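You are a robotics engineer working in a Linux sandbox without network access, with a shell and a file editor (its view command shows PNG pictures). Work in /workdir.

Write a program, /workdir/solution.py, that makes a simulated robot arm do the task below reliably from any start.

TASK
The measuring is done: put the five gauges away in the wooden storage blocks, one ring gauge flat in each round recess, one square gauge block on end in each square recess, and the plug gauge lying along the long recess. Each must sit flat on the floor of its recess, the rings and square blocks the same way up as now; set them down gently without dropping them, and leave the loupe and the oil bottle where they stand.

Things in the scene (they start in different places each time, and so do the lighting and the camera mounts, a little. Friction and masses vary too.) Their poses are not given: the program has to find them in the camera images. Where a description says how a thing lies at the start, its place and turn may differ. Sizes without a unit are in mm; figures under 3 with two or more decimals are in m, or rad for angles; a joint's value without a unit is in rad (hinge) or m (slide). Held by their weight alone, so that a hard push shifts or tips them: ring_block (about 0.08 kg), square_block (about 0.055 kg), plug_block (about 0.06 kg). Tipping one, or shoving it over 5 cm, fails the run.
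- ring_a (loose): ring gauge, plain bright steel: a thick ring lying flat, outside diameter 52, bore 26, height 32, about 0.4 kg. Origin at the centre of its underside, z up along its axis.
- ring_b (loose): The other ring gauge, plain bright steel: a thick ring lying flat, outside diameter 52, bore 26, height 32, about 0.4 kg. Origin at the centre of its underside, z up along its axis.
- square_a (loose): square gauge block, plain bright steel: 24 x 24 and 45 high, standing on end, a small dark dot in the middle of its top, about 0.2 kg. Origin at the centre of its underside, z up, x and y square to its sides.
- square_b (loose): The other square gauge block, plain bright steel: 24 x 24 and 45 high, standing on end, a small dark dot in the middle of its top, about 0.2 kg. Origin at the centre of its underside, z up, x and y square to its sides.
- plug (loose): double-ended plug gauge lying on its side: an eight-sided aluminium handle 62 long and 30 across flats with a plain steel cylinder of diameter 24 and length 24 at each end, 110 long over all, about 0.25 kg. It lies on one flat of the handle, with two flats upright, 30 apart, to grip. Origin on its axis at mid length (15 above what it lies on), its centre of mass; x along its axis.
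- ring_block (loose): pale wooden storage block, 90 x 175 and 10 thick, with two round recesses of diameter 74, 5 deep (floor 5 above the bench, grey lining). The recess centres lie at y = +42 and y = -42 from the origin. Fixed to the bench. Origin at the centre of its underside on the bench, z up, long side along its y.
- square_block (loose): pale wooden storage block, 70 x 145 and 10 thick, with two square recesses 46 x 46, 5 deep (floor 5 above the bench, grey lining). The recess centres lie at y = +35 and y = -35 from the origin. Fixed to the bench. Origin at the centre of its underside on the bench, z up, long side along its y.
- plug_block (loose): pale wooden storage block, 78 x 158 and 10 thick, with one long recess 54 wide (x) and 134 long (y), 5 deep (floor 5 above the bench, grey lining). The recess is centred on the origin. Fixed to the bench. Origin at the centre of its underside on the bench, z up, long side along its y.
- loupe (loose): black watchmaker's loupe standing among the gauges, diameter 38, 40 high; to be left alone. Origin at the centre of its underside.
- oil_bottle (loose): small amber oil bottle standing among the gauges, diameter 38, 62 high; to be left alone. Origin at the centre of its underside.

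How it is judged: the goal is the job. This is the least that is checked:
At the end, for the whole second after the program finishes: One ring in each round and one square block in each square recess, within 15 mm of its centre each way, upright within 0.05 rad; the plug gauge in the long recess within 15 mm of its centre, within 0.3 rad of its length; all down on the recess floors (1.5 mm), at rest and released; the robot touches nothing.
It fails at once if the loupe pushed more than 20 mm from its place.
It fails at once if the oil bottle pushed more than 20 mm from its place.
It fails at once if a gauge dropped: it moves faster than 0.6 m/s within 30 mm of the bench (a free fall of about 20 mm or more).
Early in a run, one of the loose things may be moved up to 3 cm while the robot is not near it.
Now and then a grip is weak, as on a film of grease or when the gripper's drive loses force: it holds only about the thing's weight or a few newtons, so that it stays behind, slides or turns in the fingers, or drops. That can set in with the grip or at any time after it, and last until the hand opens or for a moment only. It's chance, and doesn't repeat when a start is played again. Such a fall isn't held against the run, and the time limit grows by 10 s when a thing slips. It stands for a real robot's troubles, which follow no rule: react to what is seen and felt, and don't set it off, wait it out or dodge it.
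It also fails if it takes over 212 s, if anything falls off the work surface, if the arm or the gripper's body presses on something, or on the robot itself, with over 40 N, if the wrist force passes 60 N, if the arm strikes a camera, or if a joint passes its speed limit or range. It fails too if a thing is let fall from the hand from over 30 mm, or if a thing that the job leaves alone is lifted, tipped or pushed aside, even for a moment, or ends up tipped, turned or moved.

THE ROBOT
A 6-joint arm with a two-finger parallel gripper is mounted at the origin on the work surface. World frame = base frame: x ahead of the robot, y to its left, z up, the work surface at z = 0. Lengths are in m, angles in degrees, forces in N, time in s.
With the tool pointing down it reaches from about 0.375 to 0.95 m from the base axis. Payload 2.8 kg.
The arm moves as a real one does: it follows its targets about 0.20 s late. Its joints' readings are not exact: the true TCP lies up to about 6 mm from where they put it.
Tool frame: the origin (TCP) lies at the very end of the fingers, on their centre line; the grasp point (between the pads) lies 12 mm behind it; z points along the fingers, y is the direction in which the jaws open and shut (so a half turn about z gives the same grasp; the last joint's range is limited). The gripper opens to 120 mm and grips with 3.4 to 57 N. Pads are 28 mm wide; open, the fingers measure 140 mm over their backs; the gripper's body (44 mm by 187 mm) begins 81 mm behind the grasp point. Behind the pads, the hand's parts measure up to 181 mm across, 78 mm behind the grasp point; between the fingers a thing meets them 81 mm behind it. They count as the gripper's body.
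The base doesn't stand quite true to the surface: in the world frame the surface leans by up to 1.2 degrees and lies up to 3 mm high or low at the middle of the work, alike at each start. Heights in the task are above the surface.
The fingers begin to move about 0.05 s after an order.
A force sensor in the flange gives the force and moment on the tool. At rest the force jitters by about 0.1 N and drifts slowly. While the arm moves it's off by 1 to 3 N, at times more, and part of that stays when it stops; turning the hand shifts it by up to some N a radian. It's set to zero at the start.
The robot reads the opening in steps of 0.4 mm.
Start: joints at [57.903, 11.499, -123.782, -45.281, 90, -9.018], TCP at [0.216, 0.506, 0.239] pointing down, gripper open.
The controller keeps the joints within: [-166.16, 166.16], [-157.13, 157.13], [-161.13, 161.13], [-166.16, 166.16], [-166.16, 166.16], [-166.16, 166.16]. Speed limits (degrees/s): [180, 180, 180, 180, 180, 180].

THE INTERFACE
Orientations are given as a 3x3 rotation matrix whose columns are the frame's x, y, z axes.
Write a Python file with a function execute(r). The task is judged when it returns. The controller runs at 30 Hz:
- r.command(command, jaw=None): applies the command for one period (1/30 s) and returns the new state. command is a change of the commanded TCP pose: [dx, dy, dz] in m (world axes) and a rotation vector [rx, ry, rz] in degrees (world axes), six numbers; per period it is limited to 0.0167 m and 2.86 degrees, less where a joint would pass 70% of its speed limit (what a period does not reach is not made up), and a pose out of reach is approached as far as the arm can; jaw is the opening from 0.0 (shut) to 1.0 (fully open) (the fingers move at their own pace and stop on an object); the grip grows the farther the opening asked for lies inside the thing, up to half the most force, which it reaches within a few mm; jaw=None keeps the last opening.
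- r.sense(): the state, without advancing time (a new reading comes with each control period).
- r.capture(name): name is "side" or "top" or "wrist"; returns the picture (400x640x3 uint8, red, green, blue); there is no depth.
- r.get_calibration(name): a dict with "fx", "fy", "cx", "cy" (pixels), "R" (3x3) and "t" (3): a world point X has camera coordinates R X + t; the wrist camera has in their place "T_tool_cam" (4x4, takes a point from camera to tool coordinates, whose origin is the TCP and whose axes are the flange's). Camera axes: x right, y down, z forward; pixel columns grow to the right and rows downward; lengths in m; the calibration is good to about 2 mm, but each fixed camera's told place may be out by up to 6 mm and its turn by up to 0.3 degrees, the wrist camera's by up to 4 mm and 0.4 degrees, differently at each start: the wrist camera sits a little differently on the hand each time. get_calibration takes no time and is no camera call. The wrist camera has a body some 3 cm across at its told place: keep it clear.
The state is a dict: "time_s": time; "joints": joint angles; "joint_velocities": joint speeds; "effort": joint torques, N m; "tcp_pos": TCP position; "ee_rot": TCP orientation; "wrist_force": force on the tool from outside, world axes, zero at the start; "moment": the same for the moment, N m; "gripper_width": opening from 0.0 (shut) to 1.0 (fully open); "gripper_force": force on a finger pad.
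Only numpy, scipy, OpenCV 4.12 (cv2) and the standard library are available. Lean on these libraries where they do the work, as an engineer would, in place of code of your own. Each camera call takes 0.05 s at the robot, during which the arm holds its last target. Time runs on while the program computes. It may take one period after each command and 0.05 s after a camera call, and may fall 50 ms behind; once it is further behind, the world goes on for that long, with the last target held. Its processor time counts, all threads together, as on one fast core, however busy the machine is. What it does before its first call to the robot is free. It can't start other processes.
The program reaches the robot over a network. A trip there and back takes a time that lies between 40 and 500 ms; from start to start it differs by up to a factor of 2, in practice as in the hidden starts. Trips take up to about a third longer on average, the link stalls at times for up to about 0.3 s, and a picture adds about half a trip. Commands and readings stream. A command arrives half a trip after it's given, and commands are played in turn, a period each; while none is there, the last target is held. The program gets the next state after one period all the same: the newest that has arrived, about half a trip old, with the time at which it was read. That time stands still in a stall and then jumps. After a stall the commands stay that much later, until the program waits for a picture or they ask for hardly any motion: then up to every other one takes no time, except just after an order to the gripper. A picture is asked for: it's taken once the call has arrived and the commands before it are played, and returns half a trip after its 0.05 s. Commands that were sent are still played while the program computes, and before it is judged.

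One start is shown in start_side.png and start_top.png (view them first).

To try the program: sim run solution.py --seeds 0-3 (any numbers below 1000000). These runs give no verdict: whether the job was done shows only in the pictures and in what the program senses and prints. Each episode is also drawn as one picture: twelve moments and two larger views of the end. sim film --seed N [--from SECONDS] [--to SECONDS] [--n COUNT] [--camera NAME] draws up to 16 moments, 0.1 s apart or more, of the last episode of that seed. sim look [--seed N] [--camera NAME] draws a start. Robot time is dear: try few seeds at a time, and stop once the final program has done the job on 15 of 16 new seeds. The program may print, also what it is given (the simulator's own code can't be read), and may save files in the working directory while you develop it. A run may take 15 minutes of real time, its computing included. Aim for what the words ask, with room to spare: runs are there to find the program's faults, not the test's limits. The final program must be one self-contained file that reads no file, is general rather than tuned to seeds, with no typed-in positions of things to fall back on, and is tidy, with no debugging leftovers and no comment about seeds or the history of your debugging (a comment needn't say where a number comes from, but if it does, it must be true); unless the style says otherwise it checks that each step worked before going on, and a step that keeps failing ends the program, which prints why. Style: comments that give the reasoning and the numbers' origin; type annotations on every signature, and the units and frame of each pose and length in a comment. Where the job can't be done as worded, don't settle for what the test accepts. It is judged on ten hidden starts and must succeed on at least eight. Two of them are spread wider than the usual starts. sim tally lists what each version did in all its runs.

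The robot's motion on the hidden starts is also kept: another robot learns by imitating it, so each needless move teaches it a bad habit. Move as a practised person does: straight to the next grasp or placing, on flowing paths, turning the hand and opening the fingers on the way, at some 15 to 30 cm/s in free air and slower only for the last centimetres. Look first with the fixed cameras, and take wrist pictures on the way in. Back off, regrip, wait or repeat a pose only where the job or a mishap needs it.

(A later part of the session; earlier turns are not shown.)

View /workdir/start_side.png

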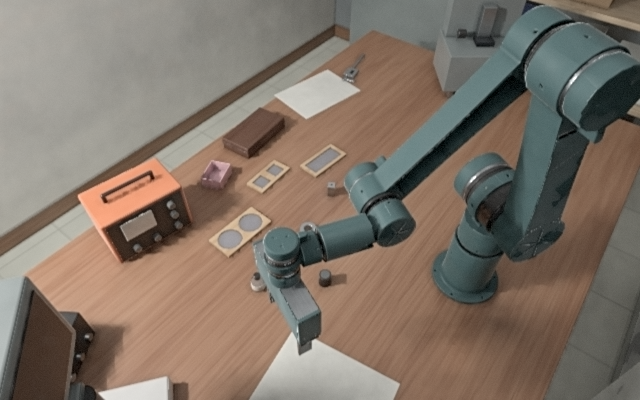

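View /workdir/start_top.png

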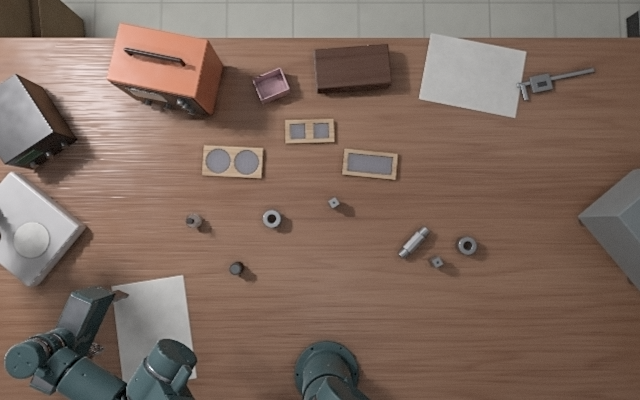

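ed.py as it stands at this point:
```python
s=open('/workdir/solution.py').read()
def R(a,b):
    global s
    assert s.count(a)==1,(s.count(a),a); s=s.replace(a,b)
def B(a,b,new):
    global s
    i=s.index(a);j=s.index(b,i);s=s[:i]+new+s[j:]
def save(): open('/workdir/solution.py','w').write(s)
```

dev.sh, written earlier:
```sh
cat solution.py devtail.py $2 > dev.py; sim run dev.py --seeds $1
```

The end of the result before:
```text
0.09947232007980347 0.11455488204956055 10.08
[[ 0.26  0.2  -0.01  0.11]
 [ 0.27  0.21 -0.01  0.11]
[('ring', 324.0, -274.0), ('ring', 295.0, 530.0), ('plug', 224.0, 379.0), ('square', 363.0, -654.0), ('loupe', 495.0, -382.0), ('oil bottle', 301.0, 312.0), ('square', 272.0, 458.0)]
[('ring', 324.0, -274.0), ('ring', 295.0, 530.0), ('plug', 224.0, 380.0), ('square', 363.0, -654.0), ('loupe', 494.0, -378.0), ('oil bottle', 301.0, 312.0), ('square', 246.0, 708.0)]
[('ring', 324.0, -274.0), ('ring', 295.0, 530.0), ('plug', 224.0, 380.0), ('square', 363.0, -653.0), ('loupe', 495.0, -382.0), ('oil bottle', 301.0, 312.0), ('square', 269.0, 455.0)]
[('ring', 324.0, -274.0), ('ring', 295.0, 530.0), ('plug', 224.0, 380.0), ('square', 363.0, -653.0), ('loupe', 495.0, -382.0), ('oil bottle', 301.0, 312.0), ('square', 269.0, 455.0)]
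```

```bash
cd /workdir; python3 - <<'E'
from ed import *
B("    def top_view(","    def view_from",'''    def hide(self, view: View, boxes: list[tuple]) -> View:
        """Mask parts of the hand in `view`: boxes as (x, y, z) ranges in mm in the tool frame."""
        for ranges in boxes:
            view.hide(np.array(list(itertools.product(*ranges))) * MM @ self.rot.T + self.pos)
        return view

    def top_view(self) -> View:
        """A picture from the top camera, with fingers, body and wrist masked out."""
        lens = self.robot.get_calibration("top")
        view = View(self.robot.capture("top"), lens, np.array(lens["R"]), np.array(lens["t"]))
        return self.hide(view, [((-14, 14), (-70, 70), (0, -90)), ((-40, 40), (-95, 95), (-90, -330))])

''')
B("        view = self.view_from(image, tcp","\n\n# -----",'''        half = self.width / 2 / MM
        boxes = [((-22, 17), (-110, 110), (-93, -130))]  # body, then fingers and slides, a little oversize
        for s in (-1, 1):
            boxes += [((-17, 17), (s * (half - 1), s * (half + 14)), (2, -90)),
                      ((-22, 22), (s * half, s * 110), (-90, -130))]
        return self.hide(self.view_from(image, tcp, self.rot), boxes)
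''')
save()
E
sh dev.sh 12 hook_paper.py | grep -v drawn; sh dev.sh 13,22,28,37,38,39 | grep -v drawn
```

```text
seed 12: ran (92.52 s, 1.25 s of it while the program computed)
  peaks (forces smoothed over 0.04 s; joint_speed as a share of its limit): {'wrist_N': 28.75, 'joint_speed': 0.42}
  printed:
    square [409.5 231.2  -3.2  13.4] w23.9 | touch 2.7 F20 t7.4
    ring   [ 426.8 -243.4   -3.8    0. ] w50.5 | touch 0.4 F9 t18.4
    plug   [415.1 489.2  -0.5  92.2] w29.9 | touch -0.7 F11 t25.4
    square [519.5 -43.3  -4.2  63. ] w23.9 | touch -4.9 F5 t36.3
    ring   [291.8 520.9   0.3   0. ] w50.5 0.86/0.86/0.86/0.49 | inhand [ 2.  -0.7  2.5  0. ] sc0.86 sup0.86 | touch 1.9 F13 t50.2
    plug   [220.5 370.6   0.9 125.9] w29.9 0.74/0.74/0.74/0.46 | inhand [-1.   0.2  2.3 -0.9] sc0.32 sup0.74 | touch 0.3 F10 t59.8
    square [ 360.3 -661.5   -6.5   -0.4] w23.9 0.87/0.80/0.80/0.87 | inhand [-0.5  0.2  0.1  1. ] sc1.14 sup0.87 | touch 0.7 F9 t70.1
    ring   [ 319.4 -278.3   -3.1    0. ] w52.0 0.70/0.70/0.74/0.40 | inhand [ 3.4 -0.1  3.6  0. ] sc0.67 sup0.70 | touch 1.2 F8 t80.0
    square [262.4 442.8   0.7  25.9] w23.9 0.81/0.79/0.86/0.86 | inhand [0.9 0.5 0.1 2.4] sc1.08 sup0.81 | touch -2.2 F7 t89.5
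    All five gauges are put away.
    plane [-3.4 -7.2  5. ] shifts [] [-3.3 -7.9]
    rec/r172978.pkl
1 run
seed 13: ran (48.36 s, 0.42 s of it while the program computed)
  peaks (forces smoothed over 0.04 s; joint_speed as a share of its limit): {'wrist_N': 9.81, 'joint_speed': 0.35}
  printed:
    square [441.2 386.5  -0.5  76.4] w23.9 0.76/0.82/0.76/0.81 | inhand [-1.9  0.7  0.1  1.7] sc0.99 sup0.76 | touch -1.7 F9 t9.0
    ring   [ 422.7 -109.    -2.5    0. ] w52.0 0.74/0.74/0.74/0.71 | inhand [ 1.9 -0.4  2.6  0. ] sc0.64 sup0.74 | touch 0.8 F10 t17.0
    square [364.6 233.8  -1.5  29.7] w23.9 0.83/0.83/0.71/0.82 | inhand [ 0.3  0.7 -0.   0.1] sc1.00 sup0.83 | touch -4.3 F9 t26.4
    plug   [ 324.4 -282.6   -2.2   25.7] w29.9 0.60/0.60/0.72/0.49 | inhand [ 0.7 -0.4  0.5  0. ] sc0.38 sup0.60 | touch -2.9 F8 t35.6
    ring   [ 376.9 -348.6   -3.     0. ] w50.5 0.66/0.66/0.62/0.63 | inhand [ 1.4 -0.3  2.5  0. ] sc0.60 sup0.66 | touch 0.8 F10 t45.4
    All five gauges are put away.
    plane [-2.4 -3.6  2.9] shifts [(6, -24)] [-7.4 -5.1]
    rec/r178000.pkl
seed 22: ran (48.3 s, 0.61 s of it while the program computed)
  peaks (forces smoothed over 0.04 s; joint_speed as a share of its limit): {'wrist_N': 11.67, 'joint_speed': 0.45}
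  printed:
    ring   [356.3 312.9  -2.8   0. ] w51.2 0.70/0.70/0.71/0.41 | inhand [ 2.4 -0.   3.6  0. ] sc0.75 sup0.70 | touch -0.4 F9 t8.8
    square [502.6 370.6  -3.5  63.2] w23.9 0.69/0.75/0.75/0.75 | inhand [0.4 0.5 0.  1.2] sc1.15 sup0.69 | touch -2.6 F9 t18.1
    ring   [ 350.8 -275.3   -4.4    0. ] w52.0 0.81/0.81/0.81/0.44 | inhand [1.3 0.  2.3 0. ] sc0.87 sup0.81 | touch 0.8 F7 t27.6
    square [467.2 205.5  -3.1  26.6] w23.9 0.82/0.88/0.76/0.76 | inhand [ 0.   0.5 -0.   1.3] sc1.15 sup0.82 | touch -2.9 F10 t36.6
    plug   [449.4 -98.1  -3.8  38. ] w29.9 0.66/0.66/0.69/0.50 | inhand [ 1.3 -0.4  1.6  0.3] sc0.37 sup0.66 | touch -1.3 F6 t45.0
    All five gauges are put away.
    plane [-3.6 -3.6  2.6] shifts [(-11, 14)] [-1.9 -1.3]
    rec/r177815.pkl
seed 28: ran (44.11 s, 0.51 s of it while the program computed)
  peaks (forces smoothed over 0.04 s; joint_speed as a share of its limit): {'wrist_N': 19.91, 'joint_speed': 0.39}
  printed:
    plug   [379.6 244.3  -1.3 151.4] w29.9 0.79/0.79/0.81/0.85 | inhand [-0.8 -0.9  2.2  0.3] sc0.36 sup0.79 | touch -0.8 F7 t9.4
    ring   [ 571.2 -420.    -5.9    0. ] w50.5 0.82/0.82/0.84/0.86 | inhand [ 0.1 -0.   0.4  0. ] sc0.79 sup0.82 | touch 1.5 F19 t17.7
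    ring   [ 415.7 -367.6   -5.1    0. ] w50.8 0.84/0.84/0.86/0.86 | inhand [ 1.2 -0.1  2.   0. ] sc0.77 sup0.84 | touch 1.8 F15 t26.3
    square [ 396.5 -185.3   -2.3   48.1] w23.9 0.87/0.87/0.87/0.88 | inhand [0.2 0.8 0.  1. ] sc1.05 sup0.87 | touch 0.7 F10 t34.2
    square [518.9 369.   -1.8  32.8] w23.9 0.79/0.79/0.80/0.79 | inhand [-1.   0.5  0.   1. ] sc1.07 sup0.79 | touch 0.6 F13 t41.1
    All five gauges are put away.
    plane [ -3.6 -23.8   7.8] shifts [(-20, -10)] [-1.2 -8.9]
    rec/r177651.pkl
seed 37: ran (47.95 s, 0.71 s of it while the program computed)
  peaks (forces smoothed over 0.04 s; joint_speed as a share of its limit): {'wrist_N': 12.41, 'joint_speed': 0.46}
  printed:
    square [350.3 314.6  -1.   53.7] w23.9 0.82/0.82/0.88/0.94 | inhand [0.7 0.2 0.  0.2] sc1.08 sup0.82 | touch -3.4 F10 t9.6
    square [427.9  85.6  -1.    1.7] w23.9 0.88/0.88/0.88/0.88 | inhand [ 0.8  0.2 -0.  -0.3] sc0.98 sup0.88 | touch -1.8 F10 t17.4
    plug   [ 347.  -300.4   -2.6  177.7] w29.9 0.65/0.65/0.71/0.63 | inhand [ 0.2 -1.1  2.1  0.7] sc0.37 sup0.65 | touch 0.8 F11 t26.7
    ring   [536.8 426.7  -1.6   0. ] w52.0 0.83/0.83/0.88/0.67 | inhand [ 0.7 -0.6  2.4  0. ] sc0.77 sup0.83 | touch 1.0 F8 t36.0
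    ring   [ 429.6 -478.    -4.1    0. ] w52.0 0.97/0.97/0.97/0.93 | inhand [ 1.5 -0.6  1.5  0. ] sc0.72 sup0.97 | touch 1.5 F10 t44.9
    All five gauges are put away.
    plane [ -2.1 -11.9   6.6] shifts [(-21, -8)] [-6.5 -2.6]
    rec/r178206.pkl
seed 38: ran (44.52 s, 0.5 s of it while the program computed)
  peaks (forces smoothed over 0.04 s; joint_speed as a share of its limit): {'wrist_N': 11.47, 'joint_speed': 0.38}
  printed:
    square [291.2 342.2   0.   74.5] w23.9 0.75/0.80/0.79/0.80 | inhand [0.7 0.5 0.1 1.8] sc1.03 sup0.75 | touch -3.4 F7 t8.9
    plug   [493.3 145.6  -1.6 134.4] w29.9 0.69/0.69/0.70/0.52 | inhand [-1.6  0.1  1.6 -1.3] sc0.40 sup0.69 | touch 0.3 F8 t16.4
    square [ 521.3 -113.8   -3.4    7. ] w23.9 0.81/0.87/0.80/0.93 | inhand [1.4 0.3 0.1 2.6] sc1.04 sup0.81 | touch -0.2 F8 t25.4
    ring   [535.2 422.1  -1.4   0. ] w52.0 0.75/0.75/0.74/0.72 | inhand [ 1.7 -0.4  2.6  0. ] sc0.83 sup0.75 | touch 2.1 F14 t34.6
    ring   [ 544.6 -195.5   -3.2    0. ] w50.8 0.84/0.84/0.84/0.82 | inhand [ 2.7 -0.4  4.3  0. ] sc0.83 sup0.84 | touch 1.2 F10 t41.6
    All five gauges are put away.
    plane [-2.5 -8.6  3.6] shifts [(17, -15)] [-5.9 -7.2]
    rec/r181061.pkl
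seed 39: ran (47.78 s, 0.47 s of it while the program computed)
  peaks (forces smoothed over 0.04 s; joint_speed as a share of its limit): {'wrist_N': 9.66, 'joint_speed': 0.48}
  printed:
    ring   [299.6 355.5  -0.8   0. ] w52.0 0.70/0.70/0.70/0.38 | inhand [ 1.9 -0.3  0.2  0. ] sc0.62 sup0.70 | touch 0.2 F10 t8.1
    square [ 445.8 -134.4   -3.7    0.5] w23.9 0.76/0.82/0.82/0.82 | inhand [1.7 0.6 0.1 3.8] sc1.08 sup0.76 | touch -2.3 F9 t16.3
    21.1 s: the grip on the plug went weak
    plug   [ 360.2 -411.    -4.3  181.8] w29.9 0.51/0.51/0.57/0.74 | inhand [ 3.1 -1.1 -0.6  0.8] sc0.22 sup0.74 | touch -0.6 F7 t27.1
    square [452.6 403.2  -1.9  33.7] w23.9 0.76/0.82/0.76/0.71 | inhand [ 0.5  0.3 -0.  -0.3] sc1.11 sup0.76 | touch -1.8 F11 t36.8
    ring   [ 355.3 -333.    -3.9    0. ] w52.3 0.77/0.77/0.79/0.73 | inhand [ 1.7 -0.2  0.8  0. ] sc0.75 sup0.77 | touch 0.0 F7 t44.9
    All five gauges are put away.
    plane [-3.7 -7.8  3.6] shifts [(17, -3)] [-4.3 -2.8]
    rec/r182013.pkl
6 run
```

```bash
cd /workdir; python3 - <<'E'
from ed import *
B("        fit = view.fit(kind, view.search(kind, gripped, 5","        slid = max",'''        fit = view.fit(kind, view.search(kind, gripped, 6 * MM, yaws, on_wood=False)[0], 0.3 * MM)
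''')
R("-FLOOR < touched < 0.6 * FLOOR","touched < FLOOR / 2");R("so a touch within 3 mm of the floor is inside the recess.","so a touch nearer to the floor than to the rim is inside the recess.")
save()
E
cat > audit.py <<'E'
from solution import *
import pickle,sys
np.set_printoptions(precision=1,suppress=True,linewidth=220)
for n in sys.argv[1:]:
    log,pics=pickle.load(open(n,'rb'));o={};off=[]
    for i,p in enumerate(pics):
        F={}
        for f in p['fits']:
            if f[0] in('loupe','oil bottle') and f[3]>.5 and f[4]>.4: o.setdefault(f[0],[]).append((i,*(f[1][:2]*1e3).round().astype(int).tolist(),round(f[2],1)))
            if p['n']=='wrist' and f[3]>.6 and f[4]>.4: F.setdefault(f[0],[]).append(f[1])
        for k,b in HOME.items():
            for g in F.get(k.name,[])[-2:]:
                for bp in F.get(b.name,[])[-1:]:
                    for s in range(len(b.seats)):
                        m=Thing(b,bp).seat_pose(s)
                        if np.hypot(*(g-m)[:2])<.025 and abs(g[2]-m[2])<.008: off.append('%s%.0f'%(k.name[0],np.hypot(*(g-m)[:2])*1e3))
    print(n,o,' '.join(off))
E
python3 audit.py rec/r17[78]* rec/r18*; cat solution.py
```

```text
rec/r177651.pkl {'loupe': [(0, 274, 309, 1.7)], 'oil bottle': [(0, 413, -14, 1.2)]} r1 r0 s3 s3 s2
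rec/r177815.pkl {'loupe': [(0, 399, -42, 1.9), (9, 399, -43, 1.8)], 'oil bottle': [(0, 465, -377, 1.1)]} r4 r4 r1 s4 p2
rec/r178000.pkl {'loupe': [(0, 414, -175, 1.8), (3, 402, -178, 1.2)], 'oil bottle': [(0, 444, 543, 0.8)]} s2 r4 r3 r3
rec/r178206.pkl {'loupe': [(0, 389, -187, 2.0), (6, 383, -185, 1.9)], 'oil bottle': [(0, 440, -2, 1.1), (3, 435, -5, 1.3)]} s4 s3 r2 r2 r2 r2
rec/r181061.pkl {'loupe': [(0, 358, -233, 1.7)], 'oil bottle': [(0, 415, -432, 1.0)]} p2 p2 s5 r3 r4 r4 r4 r2
rec/r182013.pkl {'loupe': [(0, 418, 166, 1.7)], 'oil bottle': [(0, 420, 26, 1.2)]} s3 r2 r2 r2 r2
"""Put five steel gauges away in their storage blocks.

The top camera finds everything once. On the way in to each grasp and each recess the wrist camera
fits the known outlines, which also gives the height of the bench there; over a recess it sees the
held gauge and the block in the same picture, so the errors of arm and camera cancel. Gauges are set
down by feel.

Units are m, rad, N and s unless stated. "World" is the base frame as the joint readings give it.
A "pose" is (x, y, z, yaw) of a thing's own frame in the world; that frame has its origin in the
middle of the thing's underside, z up. The hand's yaw is the heading of the tool x axis.
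"""
from __future__ import annotations

import functools
import itertools
from dataclasses import dataclass
from typing import Any, Callable

import cv2
import numpy as np
from scipy.optimize import least_squares
from scipy.signal.windows import tukey
from scipy.spatial.transform import Rotation

cv2.setNumThreads(1)  # all threads' time is charged, so more of them gain nothing

Array = np.ndarray
MM = 1e-3
UP = np.array([0.0, 0.0, 1.0])


class GiveUp(Exception):
    """The job cannot go on; the message says why."""


class Mishap(Exception):
    """A step did not work and may be tried again."""


class WeakGrip(Mishap):
    """The grip failed while the gauge could still be put straight back."""


def turn(yaw: float) -> Array:
    """Rotation matrix of `yaw` (rad) about z."""
    c, s = np.cos(yaw), np.sin(yaw)
    return np.array([[c, -s, 0.0], [s, c, 0.0], [0.0, 0.0, 1.0]])


def to_world(pose: Array, points: Array) -> Array:
    """Points (N x 3, m) from a thing's frame to the world."""
    return points @ turn(pose[3]).T + pose[:3]


def wrap(angle: Any, period: float = 2 * np.pi) -> Any:
    """The equivalent of `angle` (rad) that lies nearest to zero."""
    return (angle + period / 2) % period - period / 2


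# ---------------------------------------------------------------------------------------------
# Shapes. Arguments are in mm in the thing's own frame; what comes back is in m.
# An edge row is (point, unit tangent, depth of the wall below it); a probe row is (point, weight).
# ---------------------------------------------------------------------------------------------

def line(*corners: tuple[float, float, float], wall: float = 0.0) -> Array:
    """Edge rows every 3 mm along a polyline."""
    rows = []
    for a, b in itertools.pairwise(np.array(corners, float)):
        length = np.linalg.norm(b - a)
        count = max(2, round(length / 3))
        rows += [[*(a + (b - a) * (i + 0.5) / count) * MM, *(b - a) / length, wall * MM]
                 for i in range(count)]
    return np.array(rows)


def box(size_x: float, size_y: float, z: float, y: float = 0.0, wall: float = 0.0) -> Array:
    """Edge rows of a level rectangle centred on (0, y), anticlockwise."""
    signs = [(1, 1), (-1, 1), (-1, -1), (1, -1), (1, 1)]
    return line(*[(i * size_x / 2, y + j * size_y / 2, z) for i, j in signs], wall=wall)


def circle(diameter: float, z: float, y: float = 0.0, wall: float = 0.0) -> Array:
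    """Edge rows of a level circle centred on (0, y), anticlockwise."""
    a = np.linspace(0, 2 * np.pi, max(8, round(diameter)), endpoint=False)
    c, s, one = np.cos(a), np.sin(a), np.ones_like(a)
    return np.c_[np.c_[diameter / 2 * c, y + diameter / 2 * s, z * one] * MM, -s, c, 0 * a, wall * MM * one]


def probes(weight: float, *paths: Array) -> Array:
    """Probe rows along `paths` (edge rows) that share `weight` between them."""
    points = np.vstack(paths)[:, :3]
    return np.c_[points, np.full(len(points), weight / len(points))]


@dataclass(frozen=True, eq=False)
class Kind:
    """What one sort of thing looks like and the room it takes; m, in its own frame."""
    name: str
    height: float
    period: float                # rad after which it looks the same; 0 if round
    edges: Array                 # edge rows
    grey: Array                  # probes: positive where it is grey, negative where wood shows
    light: Array                 # probes: positive where it is brighter, negative where darker
    discs: Array                 # rows (x, y, radius) that cover its footprint
    patch: tuple[float, float]   # length and breadth of its grey patch from above (of a block, one recess)
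    width: float = 0.0           # between the pads, when gripped across its y axis
    grip_z: float = 0.0          # height of the fingertips above its underside, when gripped
    seats: tuple[float, ...] = ()  # y of a block's recess centres


NO_PROBES = np.zeros((0, 4))
FLOOR = 5 * MM  # recess floors above the bench


def block_kind(name: str, size_x: float, size_y: float, seats: tuple[float, ...], patch: tuple[float, float],
               recess: Callable[[float, float, float], Array]) -> Kind:
    """A storage block (mm); `recess(grow, y, wall)` outlines a recess, `grow` mm oversize."""
    grid = itertools.product(np.linspace(10 - size_x / 2, size_x / 2 - 10, 5),
                             np.linspace(10 - size_y / 2, size_y / 2 - 10, 9))
    rim = box(size_x - 8, size_y - 8, 10)
    return Kind(name, 10 * MM, np.pi,
                np.vstack([box(size_x, size_y, 10)] + [recess(0, y, 5) for y in seats]),
                np.vstack([probes(1, *[recess(-10, y, 0) for y in seats]),
                           probes(-1, *[recess(12, y, 0) for y in seats])]),
                np.vstack([probes(1, rim), probes(-1, box(size_x + 10, size_y + 10, 10))]),
                np.array([(x, y, 12) for x, y in grid]) * MM, (patch[0] * MM, patch[1] * MM),
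                seats=tuple(y * MM for y in seats))


def plug_edges() -> Array:
    """The plug's edges that show from above. 6.2 mm is half a flat of a 30 mm octagon."""
    arc = np.linspace(0.35, np.pi - 0.35, 5)
    rows = []
    for s in (-1, 1):
        rows += [line((-31, s * 6.2, 30), (31, s * 6.2, 30)), line((-31, s * 15, 21.2), (31, s * 15, 21.2)),
                 line((s * 34, -12, 15), (s * 54, -12, 15)), line((s * 34, 12, 15), (s * 54, 12, 15))]
        # The short cross edges count twice: they alone fix it lengthwise.
        rows += 2 * [line(*[(s * 30.7, y, z) for y, z in ((-15, 21.2), (-6.2, 30), (6.2, 30), (15, 21.2))]),
                     line(*[(s * 54.5, 12 * np.cos(a), 15 + 12 * np.sin(a)) for a in arc])]
    return np.vstack(rows)


# Sizes are the task's, except these, which were fitted to wrist pictures: the gauges' chamfered
# faces, the square's dot, the loupe's eyepiece, and the bottle's cap and label. Fingertip
# heights put the centre of mass between the pads and keep the tips above the 5 mm rim of a recess.
RING = Kind("ring", 32 * MM, 0.0, np.vstack([circle(49.6, 32), circle(26.2, 32)]),
            np.vstack([probes(1, circle(39, 32)), probes(-0.7, circle(66, 32)), probes(-0.3, circle(12, 32))]),
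            np.vstack([probes(0.5, circle(39, 32)), probes(-0.5, circle(14, 32))]),
            np.array([[0, 0, 26]]) * MM, (52 * MM, 52 * MM), width=52 * MM, grip_z=12 * MM)
SQUARE = Kind("square", 45 * MM, np.pi / 2, np.vstack([box(23, 23, 45), circle(8, 45)]),
              np.vstack([probes(1, box(14, 14, 45)), probes(-1, box(36, 36, 45))]),
              np.vstack([probes(1, circle(15, 45)), probes(-1, circle(2, 45))]),
              np.array([[0, 0, 17]]) * MM, (24 * MM, 24 * MM), width=24 * MM, grip_z=16 * MM)
PLUG = Kind("plug", 30 * MM, np.pi, plug_edges(),
            np.vstack([probes(1, box(98, 8, 27)), probes(-0.7, box(100, 44, 20)),
                       probes(-0.3, line((-63, -8, 20), (-63, 8, 20)), line((63, -8, 20), (63, 8, 20)))]),
            NO_PROBES, np.array([[x, 0, 16] for x in np.linspace(-42, 42, 7)]) * MM,
            (110 * MM, 30 * MM), width=30 * MM, grip_z=11 * MM)
FALLEN = Kind("fallen square", 24 * MM, np.pi, box(44, 23, 24),
              np.vstack([probes(1, box(35, 14, 24)), probes(-1, box(57, 36, 24))]), NO_PROBES,
              np.array([[-11, 0, 17], [11, 0, 17]]) * MM, (45 * MM, 24 * MM), width=24 * MM, grip_z=7 * MM)
LOUPE = Kind("loupe", 40 * MM, 0.0, circle(33, 40),
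             np.vstack([probes(1, circle(14, 40)), probes(-1, circle(52, 40))]),
             np.vstack([probes(0.5, circle(12, 40)), probes(-0.5, circle(33, 40))]),
             np.array([[0, 0, 19]]) * MM, (28 * MM, 28 * MM))
BOTTLE = Kind("oil bottle", 62 * MM, 0.0, np.vstack([circle(18, 62), circle(38, 31)]),
              np.vstack([probes(1, circle(8, 62), circle(26, 31)), probes(-1, circle(58, 31))]),
              NO_PROBES, np.array([[0, 0, 19]]) * MM, (31 * MM, 27 * MM))
HOME = {
    RING: block_kind("ring block", 90, 175, (-42, 42), (70, 70), lambda g, y, w: circle(74 + g, 10, y, w)),
    SQUARE: block_kind("square block", 70, 145, (-35, 35), (46, 46), lambda g, y, w: box(46 + g, 46 + g, 10, y, w)),
    PLUG: block_kind("plug block", 78, 158, (0,), (134, 54), lambda g, y, w: box(54 + g, 134 + g, 10, y, w)),
}


def fingers(opening: float) -> Kind:
    """The fingers' outline as the wrist camera sees it at `opening` (m): origin at the TCP, z up the hand.

    The sizes were fitted to wrist pictures from ten starts.
    """
    half, rows = opening / 2 / MM, []
    for s in (-1, 1):
        pad, back = s * (half + 0.7), s * (half + 9)
        rows += [line((13.5, back, 1), (13.5, back + s * 2.5, 60)), line((-13, pad, 3), (-13, pad, 36))]
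        rows += 2 * [line((13.5, s * (half + 3), 0), (13.5, back - s * 0.5, 0)), line((11, pad, 0), (-11, pad, 0))]
    return Kind("fingers", 0.0, np.pi, np.vstack(rows), NO_PROBES, NO_PROBES,
                np.array([[0, half + 25, 20]]) * MM, (0.0, 0.0))


# ---------------------------------------------------------------------------------------------
# Vision
# ---------------------------------------------------------------------------------------------

@dataclass
class Fit:
    """An outline fitted to a picture."""
    pose: Array      # world
    z_sigma: float   # m, how well the picture alone gives the height
    support: float   # share of the visible outline that lies on an edge in the picture
    seen: float      # share of the outline that is not hidden
    score: float = 0.0  # of the search that led to it


class View:
    """One picture, with the camera (x_camera = rot @ x_world + shift, m) that took it."""

    def __init__(self, image: Array, lens: dict[str, Any], rot: Array, shift: Array) -> None:
        self.matrix = np.array([[lens["fx"], 0, lens["cx"]], [0, lens["fy"], lens["cy"]], [0, 0, 1]]) \
            @ np.c_[rot, shift]
        self.eye = -rot.T @ shift
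        self.focal = lens["fx"]
        rgb = cv2.GaussianBlur(image.astype(np.float32), (0, 0), 0.6) + 4
        self.light = cv2.cvtColor(rgb, cv2.COLOR_RGB2GRAY)
        self.warmth = rgb[..., 0] - rgb[..., 2]
        # Greyness is 0 on the wood, in light or shadow, and 1 on anything colourless. The wood's own
        # tint is taken locally, because glare washes it out.
        tint = self.warmth / (rgb[..., 0] + rgb[..., 2])
        small = cv2.resize(tint, None, fx=0.125, fy=0.125, interpolation=cv2.INTER_AREA)
        typical = np.percentile(small, 70)
        small = np.where(small > 0.5 * typical, small, typical)
        wood = cv2.medianBlur(np.clip(small * 600, 1, 255).astype(np.uint8), 11).astype(np.float32) / 600
        self.grey = np.minimum(np.abs(1 - tint / cv2.resize(wood, tint.shape[::-1])), 1.1)
        self.clear = np.zeros(tint.shape, np.float32)  # 1 where nothing known blocks the view
        self.clear[3:-3, 3:-3] = 1

    def project(self, points: Array) -> Array:
        """Pixels (N x 2) of world points (N x 3, m)."""
        h = points @ self.matrix[:, :3].T + self.matrix[:, 3]
        return h[:, :2] / h[:, 2:]

    def pixel_size(self, z: float) -> float:
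        """Roughly what one pixel covers (m) at world height `z`."""
        return float(self.eye[2] - z) / self.focal

    def hide(self, points: Array) -> None:
        """Ignore what lies behind the convex body with these world corners (N x 3, m)."""
        cv2.fillConvexPoly(self.clear, cv2.convexHull(self.project(points).round().astype(np.int32)), 0)

    @staticmethod
    def sample(layer: Array, pixels: Array) -> Array:
        """Values of an image layer at `pixels` (A x B x 2); 0 outside the picture."""
        return cv2.remap(layer, pixels.astype(np.float32), None, cv2.INTER_LINEAR)

    def read(self, layer: Array, pose: Array, rows: Array) -> Array:
        """Values of an image layer at the points of `rows` (edges or probes) of a thing at the world `pose`."""
        return self.sample(layer, self.project(to_world(pose, rows[:, :3]))[None])[0]

    def shows_dot(self, pose: Array) -> bool:
        """Whether a square standing at the world `pose` has its dot on top."""
        return bool(np.log(self.read(self.light, pose, SQUARE.light) + 1) @ SQUARE.light[:, 3] > 0.12)

    def blobs(self, z: float) -> Array:
        """Rows (x, y, length, breadth, heading) of the grey patches, taken to lie at height `z` (world).

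        Several thresholds are tried: the amber bottle is only half grey, and close neighbours run
        together at the lowest.
        """
        to_plane = np.linalg.inv(self.matrix @ np.array([[1, 0, 0], [0, 1, 0], [0, 0, z], [0, 0, 1]]))
        grey, rows = cv2.GaussianBlur(self.grey, (0, 0), 1.0), []
        for level in (0.27, 0.38, 0.5, 0.7):
            for contour in cv2.findContours(np.uint8(grey > level), cv2.RETR_LIST, cv2.CHAIN_APPROX_NONE)[0]:
                if len(contour) >= 10:
                    outline = cv2.perspectiveTransform(contour.astype(np.float32), to_plane)
                    (x, y), (a, b), degrees = cv2.minAreaRect(outline / MM)
                    rows.append([x * MM, y * MM, max(a, b) * MM, min(a, b) * MM, np.radians(degrees + 90 * (a < b))])
        return np.array(rows).reshape(-1, 5)

    def search(self, kind: Kind, guess: Array, reach: float, yaws: Array,
               taken: Array = np.zeros((0, 3)), on_wood: bool = True) -> tuple[Array, float]:
        """Best pose of `kind` within `reach` (m, in x and y) of the pose `guess`, and its score.

        The picture is warped onto the level of the thing's top, where a shift of the thing is a
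        shift of its template. Its centre is kept out of the discs `taken` (world x, y, radius).
        Greyness counts only `on_wood`: over a block the lining is as grey as the steel.
< truncated lines 281-864 >
...         + (goal[2] - top) * delayed(down, length - len(down), length)
        return path

    def check_hold(self) -> None:
        """Raise a Mishap if the held gauge is gone, or if the grip fails as it is being lifted."""
        arm, gauge = self.arm, self.held
        if gauge is None or arm.state["gripper_force"] > FIRM:
            return
        if arm.width < arm.opening + 4 * MM and arm.state["gripper_force"] < 2:
            gauge.pose[:2] = arm.state["tcp_pos"][:2]
            self.held, gauge.fresh = None, False
            arm.brake()
            raise Mishap(f"the {gauge.kind.name} slipped out of the fingers")
        # Farther on, a weak grip is left to hold if it can: the recess is as near as any safe place.
        if arm.width > gauge.kind.width - 3 * MM and np.linalg.norm(arm.hand - self.gripped_at) < 22 * MM:
            arm.brake()
            for hand in self.route(self.gripped_at, arm.width):
                arm.step(hand)
            arm.hold(4)
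            self.release()
            raise WeakGrip(f"the grip on the {gauge.kind.name} went weak")

    def travel(self, goal: Array, opening: float | None = None, leave_z: float = -np.inf) -> None:
        """Go to the hand pose `goal`, setting the fingers to `opening` (m) once they are up and clear."""
        widest = self.arm.width if self.held is not None else max(self.arm.opening, opening or 0.0)
        path = self.route(goal, widest, leave_z)
        clear = np.append(path[:, 2] >= self.safe_z(path, widest), True)
        when = min(np.argmax(clear) + 6, len(path) - 1)  # the arm gets there 6 periods after its target
        for i, hand in enumerate(path):
            self.arm.step(hand, opening if i == when else None)
            self.check_hold()

    # ---- the steps

    def grip(self, gauge: Thing, goal: Array, opening: float) -> None:
        """Go down to the hand pose `goal` with the fingers `opening` (m) apart, and close them on `gauge`."""
        arm, kind = self.arm, gauge.kind
        unloaded = arm.state["wrist_force"][2]
        for i, hand in enumerate([*self.route(goal, opening), *[goal] * 3]):
            arm.step(hand, None if i else opening)
            if arm.state["wrist_force"][2] - unloaded > 12:
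                raise Mishap(f"the fingers met something on the way down to the {kind.name}")
        arm.hold(1, kind.width - SQUEEZE)
        for _ in range(45):  # 1.5 s covers the closing and the slowest link
            arm.hold(1)
            if arm.state["gripper_force"] > FIRM or arm.width < arm.opening + 2 * MM:
                break
        width, force = arm.width, arm.state["gripper_force"]
        fits = -5 * MM < width - kind.width < 9 * MM  # a gauge that leans on a block reads wider
        if force <= FIRM or not fits:
            arm.hold(10, opening)
            trouble = WeakGrip if fits else Mishap
            raise trouble(f"no firm grip on the {kind.name}: {width / MM:.0f} mm at {force:.0f} N")
        self.held, self.gripped_at = gauge, goal

    def release(self) -> None:
        """Open the fingers a little. They act 4 periods sooner than the arm, so the next move can follow."""
        self.arm.hold(3, self.held.kind.width + 2 * RELEASE_GAP)
        self.held = None

    def pick(self, gauge: Thing, home: Array, just_seen: bool) -> None:
        """Go to `gauge`, look unless it was `just_seen` from close by, and grip it to suit the pose `home`."""
        arm, kind = self.arm, gauge.kind
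        if not (just_seen and np.linalg.norm(arm.hand[:3] - gauge.pose[:3]) < 1.25 * LOOK_HEIGHT):
            self.travel(self.above(gauge.pose, LOOK_HEIGHT, self.grasp_yaw(gauge, home)[0]), kind.width + 40 * MM)
            self.update(arm.wrist_view(), gauge.pose)
            if not gauge.fresh:
                raise Mishap(f"the {kind.name} is not where it was")
        yaw, room = self.grasp_yaw(gauge, home)
        if room < GRASP_GAP[0] + 2 * MM:
            raise GiveUp(f"there is no room for the fingers round the {kind.name}")
        opening = kind.width + 2 * np.clip(room / 2, *GRASP_GAP)
        goal = self.above(gauge.pose, gauge.rise + kind.grip_z, yaw)
        if any(gaps(goal[None], finger_half(opening), block)[0] < 3 * MM for block in self.blocks.values()):
            goal[2] = max(goal[2], self.bench.z(goal) + 14 * MM)  # over the 10 mm block beside it
        self.grip(gauge, goal, opening)

    def carry(self, home: Array) -> None:
        """Take the held gauge to just above the world pose `home`, turned to fit there."""
        gauge = self.held
        yaws, costs = self.placing_costs(gauge, home)
        over = self.above(home, CARRY_HEIGHT + self.hang, yaws[np.argmin(costs + np.abs(yaws - self.arm.hand[3]))])
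        over[2] = max(over[2], self.safe_z(over[None], gauge.kind.width)[0])
        # Straight up until the fingers are above its top: if it stays behind, they must not drag it.
        self.travel(over, leave_z=gauge.pose[2] + gauge.kind.height + 2 * MM)

    def in_hand(self, view: View, gauge: Thing) -> Array | None:
        """World pose of the held gauge in a wrist picture, allowing for a slide of up to 14 mm."""
        hand, kind = self.arm.hand, gauge.kind
        yaws = hand[3:4] + (np.radians([-5, 0, 5]) if kind.period else 0)
        gripped = hand[:4] - [0, 0, self.hang, 0]
        fit = view.fit(kind, view.search(kind, gripped, 6 * MM, yaws, on_wood=False)[0], 0.3 * MM)
        slid = max((view.fit(kind, view.search(kind, gripped - [0, 0, slide, 0], 14 * MM, yaws, on_wood=False)[0], 3 * MM)
                    for slide in (0, 7 * MM, 14 * MM)), key=lambda f: f.support)
        # Mostly it sits as it was gripped, so another pose has to fit clearly better.
        if slid.support > fit.support + 0.2:
            fit = slid
        return fit.pose if fit.support > 0.55 else None

    def set_down(self, goal: Array, doubt: float, overrun: float) -> float | None:
        """Lower the gauge to the hand pose `goal`, whose height may be `doubt` (m) too low, until it bears.

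        Returns how far above `goal` (m) it touched, or None if nothing was felt `overrun` (m) below it.
        """
        arm = self.arm
        carried = arm.state["wrist_force"][2]
        # The arm gives about 5 N/mm and its state is up to 0.7 s late, so it only creeps past the goal.
        path = self.route(goal + [0, 0, doubt + 4 * MM, 0, 0], arm.width)
        slow, creep = ease(doubt + 5 * MM, 15 * MM, 0.15), np.linspace(0, 1, int(overrun / (5 * MM) * RATE) + 2)
        start = max(len(path) - 7, 0)
        length = start + len(slow) + len(creep) + 15
        path = np.vstack([path, np.tile(path[-1], (length, 1))])[:length]
        path[:, 2] -= (doubt + 5 * MM) * delayed(slow, start, length) \
            + (overrun - 1 * MM) * delayed(creep, start + len(slow) - 2, length)
        felt = 0
        for hand in path:
            arm.step(hand)
            self.check_hold()
            height = arm.state["tcp_pos"][2] - goal[2]
            # Motion alone shifts the force by up to 3 N, so an early touch has to be firmer to count.
            felt = felt + 1 if arm.state["wrist_force"][2] - carried > (3.5 if height < 4 * MM else 8) else 0
            if felt == 2:
                # Take the pressure off, or the fingers would jump down as they open.
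                for z in np.linspace(hand[2], max(hand[2], goal[2] + height), 5)[1:]:
                    arm.step(np.r_[hand[:2], z, hand[3:]])
                return float(height)
        return None

    def place(self, gauge: Thing, seat: int) -> bool:
        """Carry the held gauge to its recess and leave it there. True if it landed where the floor is."""
        arm, kind, block = self.arm, gauge.kind, self.blocks[gauge.kind]
        home = block.seat_pose(seat)
        self.carry(home)
        for tries_left in (1, 0):
            view = arm.wrist_view()
            self.check_hold()
            seen = self.in_hand(view, gauge)
            pose = arm.hand[:4] - [0, 0, self.hang, 0] if seen is None else seen
            hull = box(*(np.array(kind.patch) / MM + 4), 0)[:, :3] if kind.period else circle(56, 0)[:, :3]
            view.hide(to_world(pose, np.vstack([hull, hull + UP * kind.height])))
            self.update(view, home, skip=gauge)
            if block.fresh:
                break
            if not tries_left:
                raise GiveUp(f"the {block.kind.name} is not to be seen; the {kind.name} is still in the hand")
            self.travel(arm.hand + [0, 0, 50 * MM, 0, 0])

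        home = block.seat_pose(seat)
        twist = wrap(home[3] - pose[3], kind.period) if kind.period else 0.0
        goal = np.r_[home[:3] + turn(twist) @ (arm.hand[:3] - pose[:3]), arm.hand[3] + twist, 0.0]
        # The fingertips stay above the rim, so that they cannot catch the block as they open.
        touched = self.set_down(goal, 0.0 if seen is not None else 15 * MM,
                                np.clip(goal[2] - home[2] - FLOOR - 1 * MM, 3 * MM, 8 * MM))
        self.release()
        gauge.pose, gauge.rise, gauge.fresh = home, FLOOR, True
        # The rim is 5 mm above the floor, so a touch nearer to the floor than to the rim is inside the recess.
        return seen is not None and touched is not None and touched < FLOOR / 2

    def turning_place(self, gauge: Thing) -> Array:
        """World pose near a fallen square at which it can be stood up.

        It must lie across the arm's heading, so that the lean comes from the fifth joint. Leaning 45
        degrees, camera and hand come down to 55 mm, up to 200 mm away along it and 100 mm to each side.
        """
        steps = np.arange(-0.4, 0.41, 0.02)
        xy = gauge.pose[:2] + np.array(sorted(itertools.product(steps, steps), key=np.linalg.norm))
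        radius, heading = np.hypot(*xy.T), np.arctan2(xy[:, 1], xy[:, 0])
        spots = np.c_[xy, self.bench.z(xy), heading + np.pi / 2]
        # The bench is known to be free only among the things of the job.
        headings = [np.arctan2(t.pose[1], t.pose[0]) for t in self.blocks.values()]
        free = (radius > 0.42) & (radius < 0.58) & (heading > min(headings) - 0.1) & (heading < max(headings) + 0.1)
        for thing in self.things:
            if thing is not gauge:
                tall = thing.rise + thing.kind.height > 48 * MM
                free &= gaps(spots, (0.2, 0.1) if tall else (0.06, 0.035), thing) > 15 * MM
        if not free.any():
            raise GiveUp("there is no room to stand the fallen square up")
        return spots[np.argmax(free)]

    def top_end(self, gauge: Thing, yaw: float) -> int:
        """Look at the end of a fallen square that faces the heading `yaw` (rad): 1 if it has the dot, else -1."""
        ahead = turn(yaw)[:, 0]
        self.travel(self.above(gauge.pose + np.r_[60 * MM * ahead, 0], 70 * MM, yaw), FULL_OPEN)
        view = self.arm.wrist_view()
        self.update(view, gauge.pose)
        if not gauge.fresh:
            raise Mishap("the fallen square is not where it was put")
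        face = np.r_[gauge.pose[:3], yaw + wrap(gauge.pose[3] - yaw, np.pi)]
        y, z = np.meshgrid(np.arange(-8, 9), np.arange(6, 19))
        points = np.c_[np.full(y.size, 22.5), y.ravel(), z.ravel()] * MM
        light = view.read(view.light, face, points).reshape(y.shape)
        # The face mirrors the bench and its own shadow in upright streaks, which the ratio of ratios cancels.
        middle = light[:, 6:11].mean(1) / light[:, [0, 1, -2, -1]].mean(1)
        return 1 if middle.min() / middle[[0, -1]].mean() < 0.75 else -1  # measured: 0.5 with the dot, 0.97 without

    def stand_up(self, gauge: Thing) -> None:
        """Stand a fallen square on its end: grip it leaning 45 degrees over its top, then lean the other way."""
        arm, spot = self.arm, self.turning_place(gauge)
        if np.linalg.norm(spot[:2] - gauge.pose[:2]) > 10 * MM or abs(wrap(spot[3] - gauge.pose[3], np.pi)) > 0.3:
            self.pick(gauge, spot, just_seen=True)
            self.carry(spot)
            self.set_down(self.above(spot, self.hang, arm.hand[3]), 4 * MM + gauge.rise, 4 * MM)
            self.release()
            gauge.pose, gauge.rise = spot, 0.0
        yaws = self.hand_yaws(gauge.pose, np.pi)
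        yaw = yaws[np.argmin(np.abs(yaws - arm.hand[3]))]
        lean = np.pi / 4 * self.top_end(gauge, yaw)
        # At 45 degrees a corner of the 28 mm pad hangs 10 mm below the TCP.
        goal = self.above(gauge.pose, 14 * MM, yaw + wrap(gauge.pose[3] - yaw, np.pi)) + [0, 0, 0, 0, lean]
        self.grip(gauge, goal, FALLEN.width + 2 * GRASP_GAP[1])
        upright = self.above(goal, SQUARE.height / 2, goal[3]) - [0, 0, 0, 0, lean]
        self.travel(upright + [0, 0, 20 * MM, 0, 0], leave_z=upright[2] + 15 * MM)
        self.set_down(upright, 4 * MM, 8 * MM)
        self.release()
        gauge.kind = SQUARE

    def put_away(self, gauge: Thing, seat: int) -> None:
        """Store `gauge` in its block's recess `seat`, taking it up again after a mishap."""
        block = self.blocks[gauge.kind]
        for attempt in range(MAX_TRIES):
            try:
                just_seen = attempt > 0
                if gauge.kind is FALLEN:
                    self.stand_up(gauge)
                    just_seen = False
                self.pick(gauge, block.seat_pose(seat), just_seen)
                if not self.place(gauge, seat):
                    raise Mishap(f"the {gauge.kind.name} did not land as expected")
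                gauge.seat = seat
            except Mishap as why:
                print(f"{self.arm.state['time_s']:.1f} s: {why}")
                if not isinstance(why, WeakGrip) or gauge.kind is FALLEN:
                    self.find_again(gauge)
            if gauge.seat is not None:
                return
        raise GiveUp(f"a {gauge.kind.name} is still not stored after {MAX_TRIES} tries")

    def run(self) -> None:
        """Put every gauge away, then check the result from above and put right what is wrong."""
        for _ in range(3):
            while any(gauge.seat is None for gauge in self.gauges):
                self.put_away(*self.next_move())
            self.travel(self.above(self.arm.hand, LOOK_HEIGHT, self.arm.hand[3]))
            self.update(self.arm.wrist_view(), self.arm.hand)
            for gauge in self.gauges:
                if gauge.missed:
                    print(f"{self.arm.state['time_s']:.1f} s: a stored {gauge.kind.name} needs a closer look")
                    self.find_again(gauge)
            if all(gauge.seat is not None for gauge in self.gauges):
                return
        raise GiveUp("the gauges do not stay in their recesses")


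def execute(r: Any) -> None:
    """Entry point: do the job with the robot `r`, or print why it cannot be finished."""
    try:
        Job(r).run()
        print("All five gauges are put away.")
    except GiveUp as why:
        print(f"Stopped: {why}.")
```

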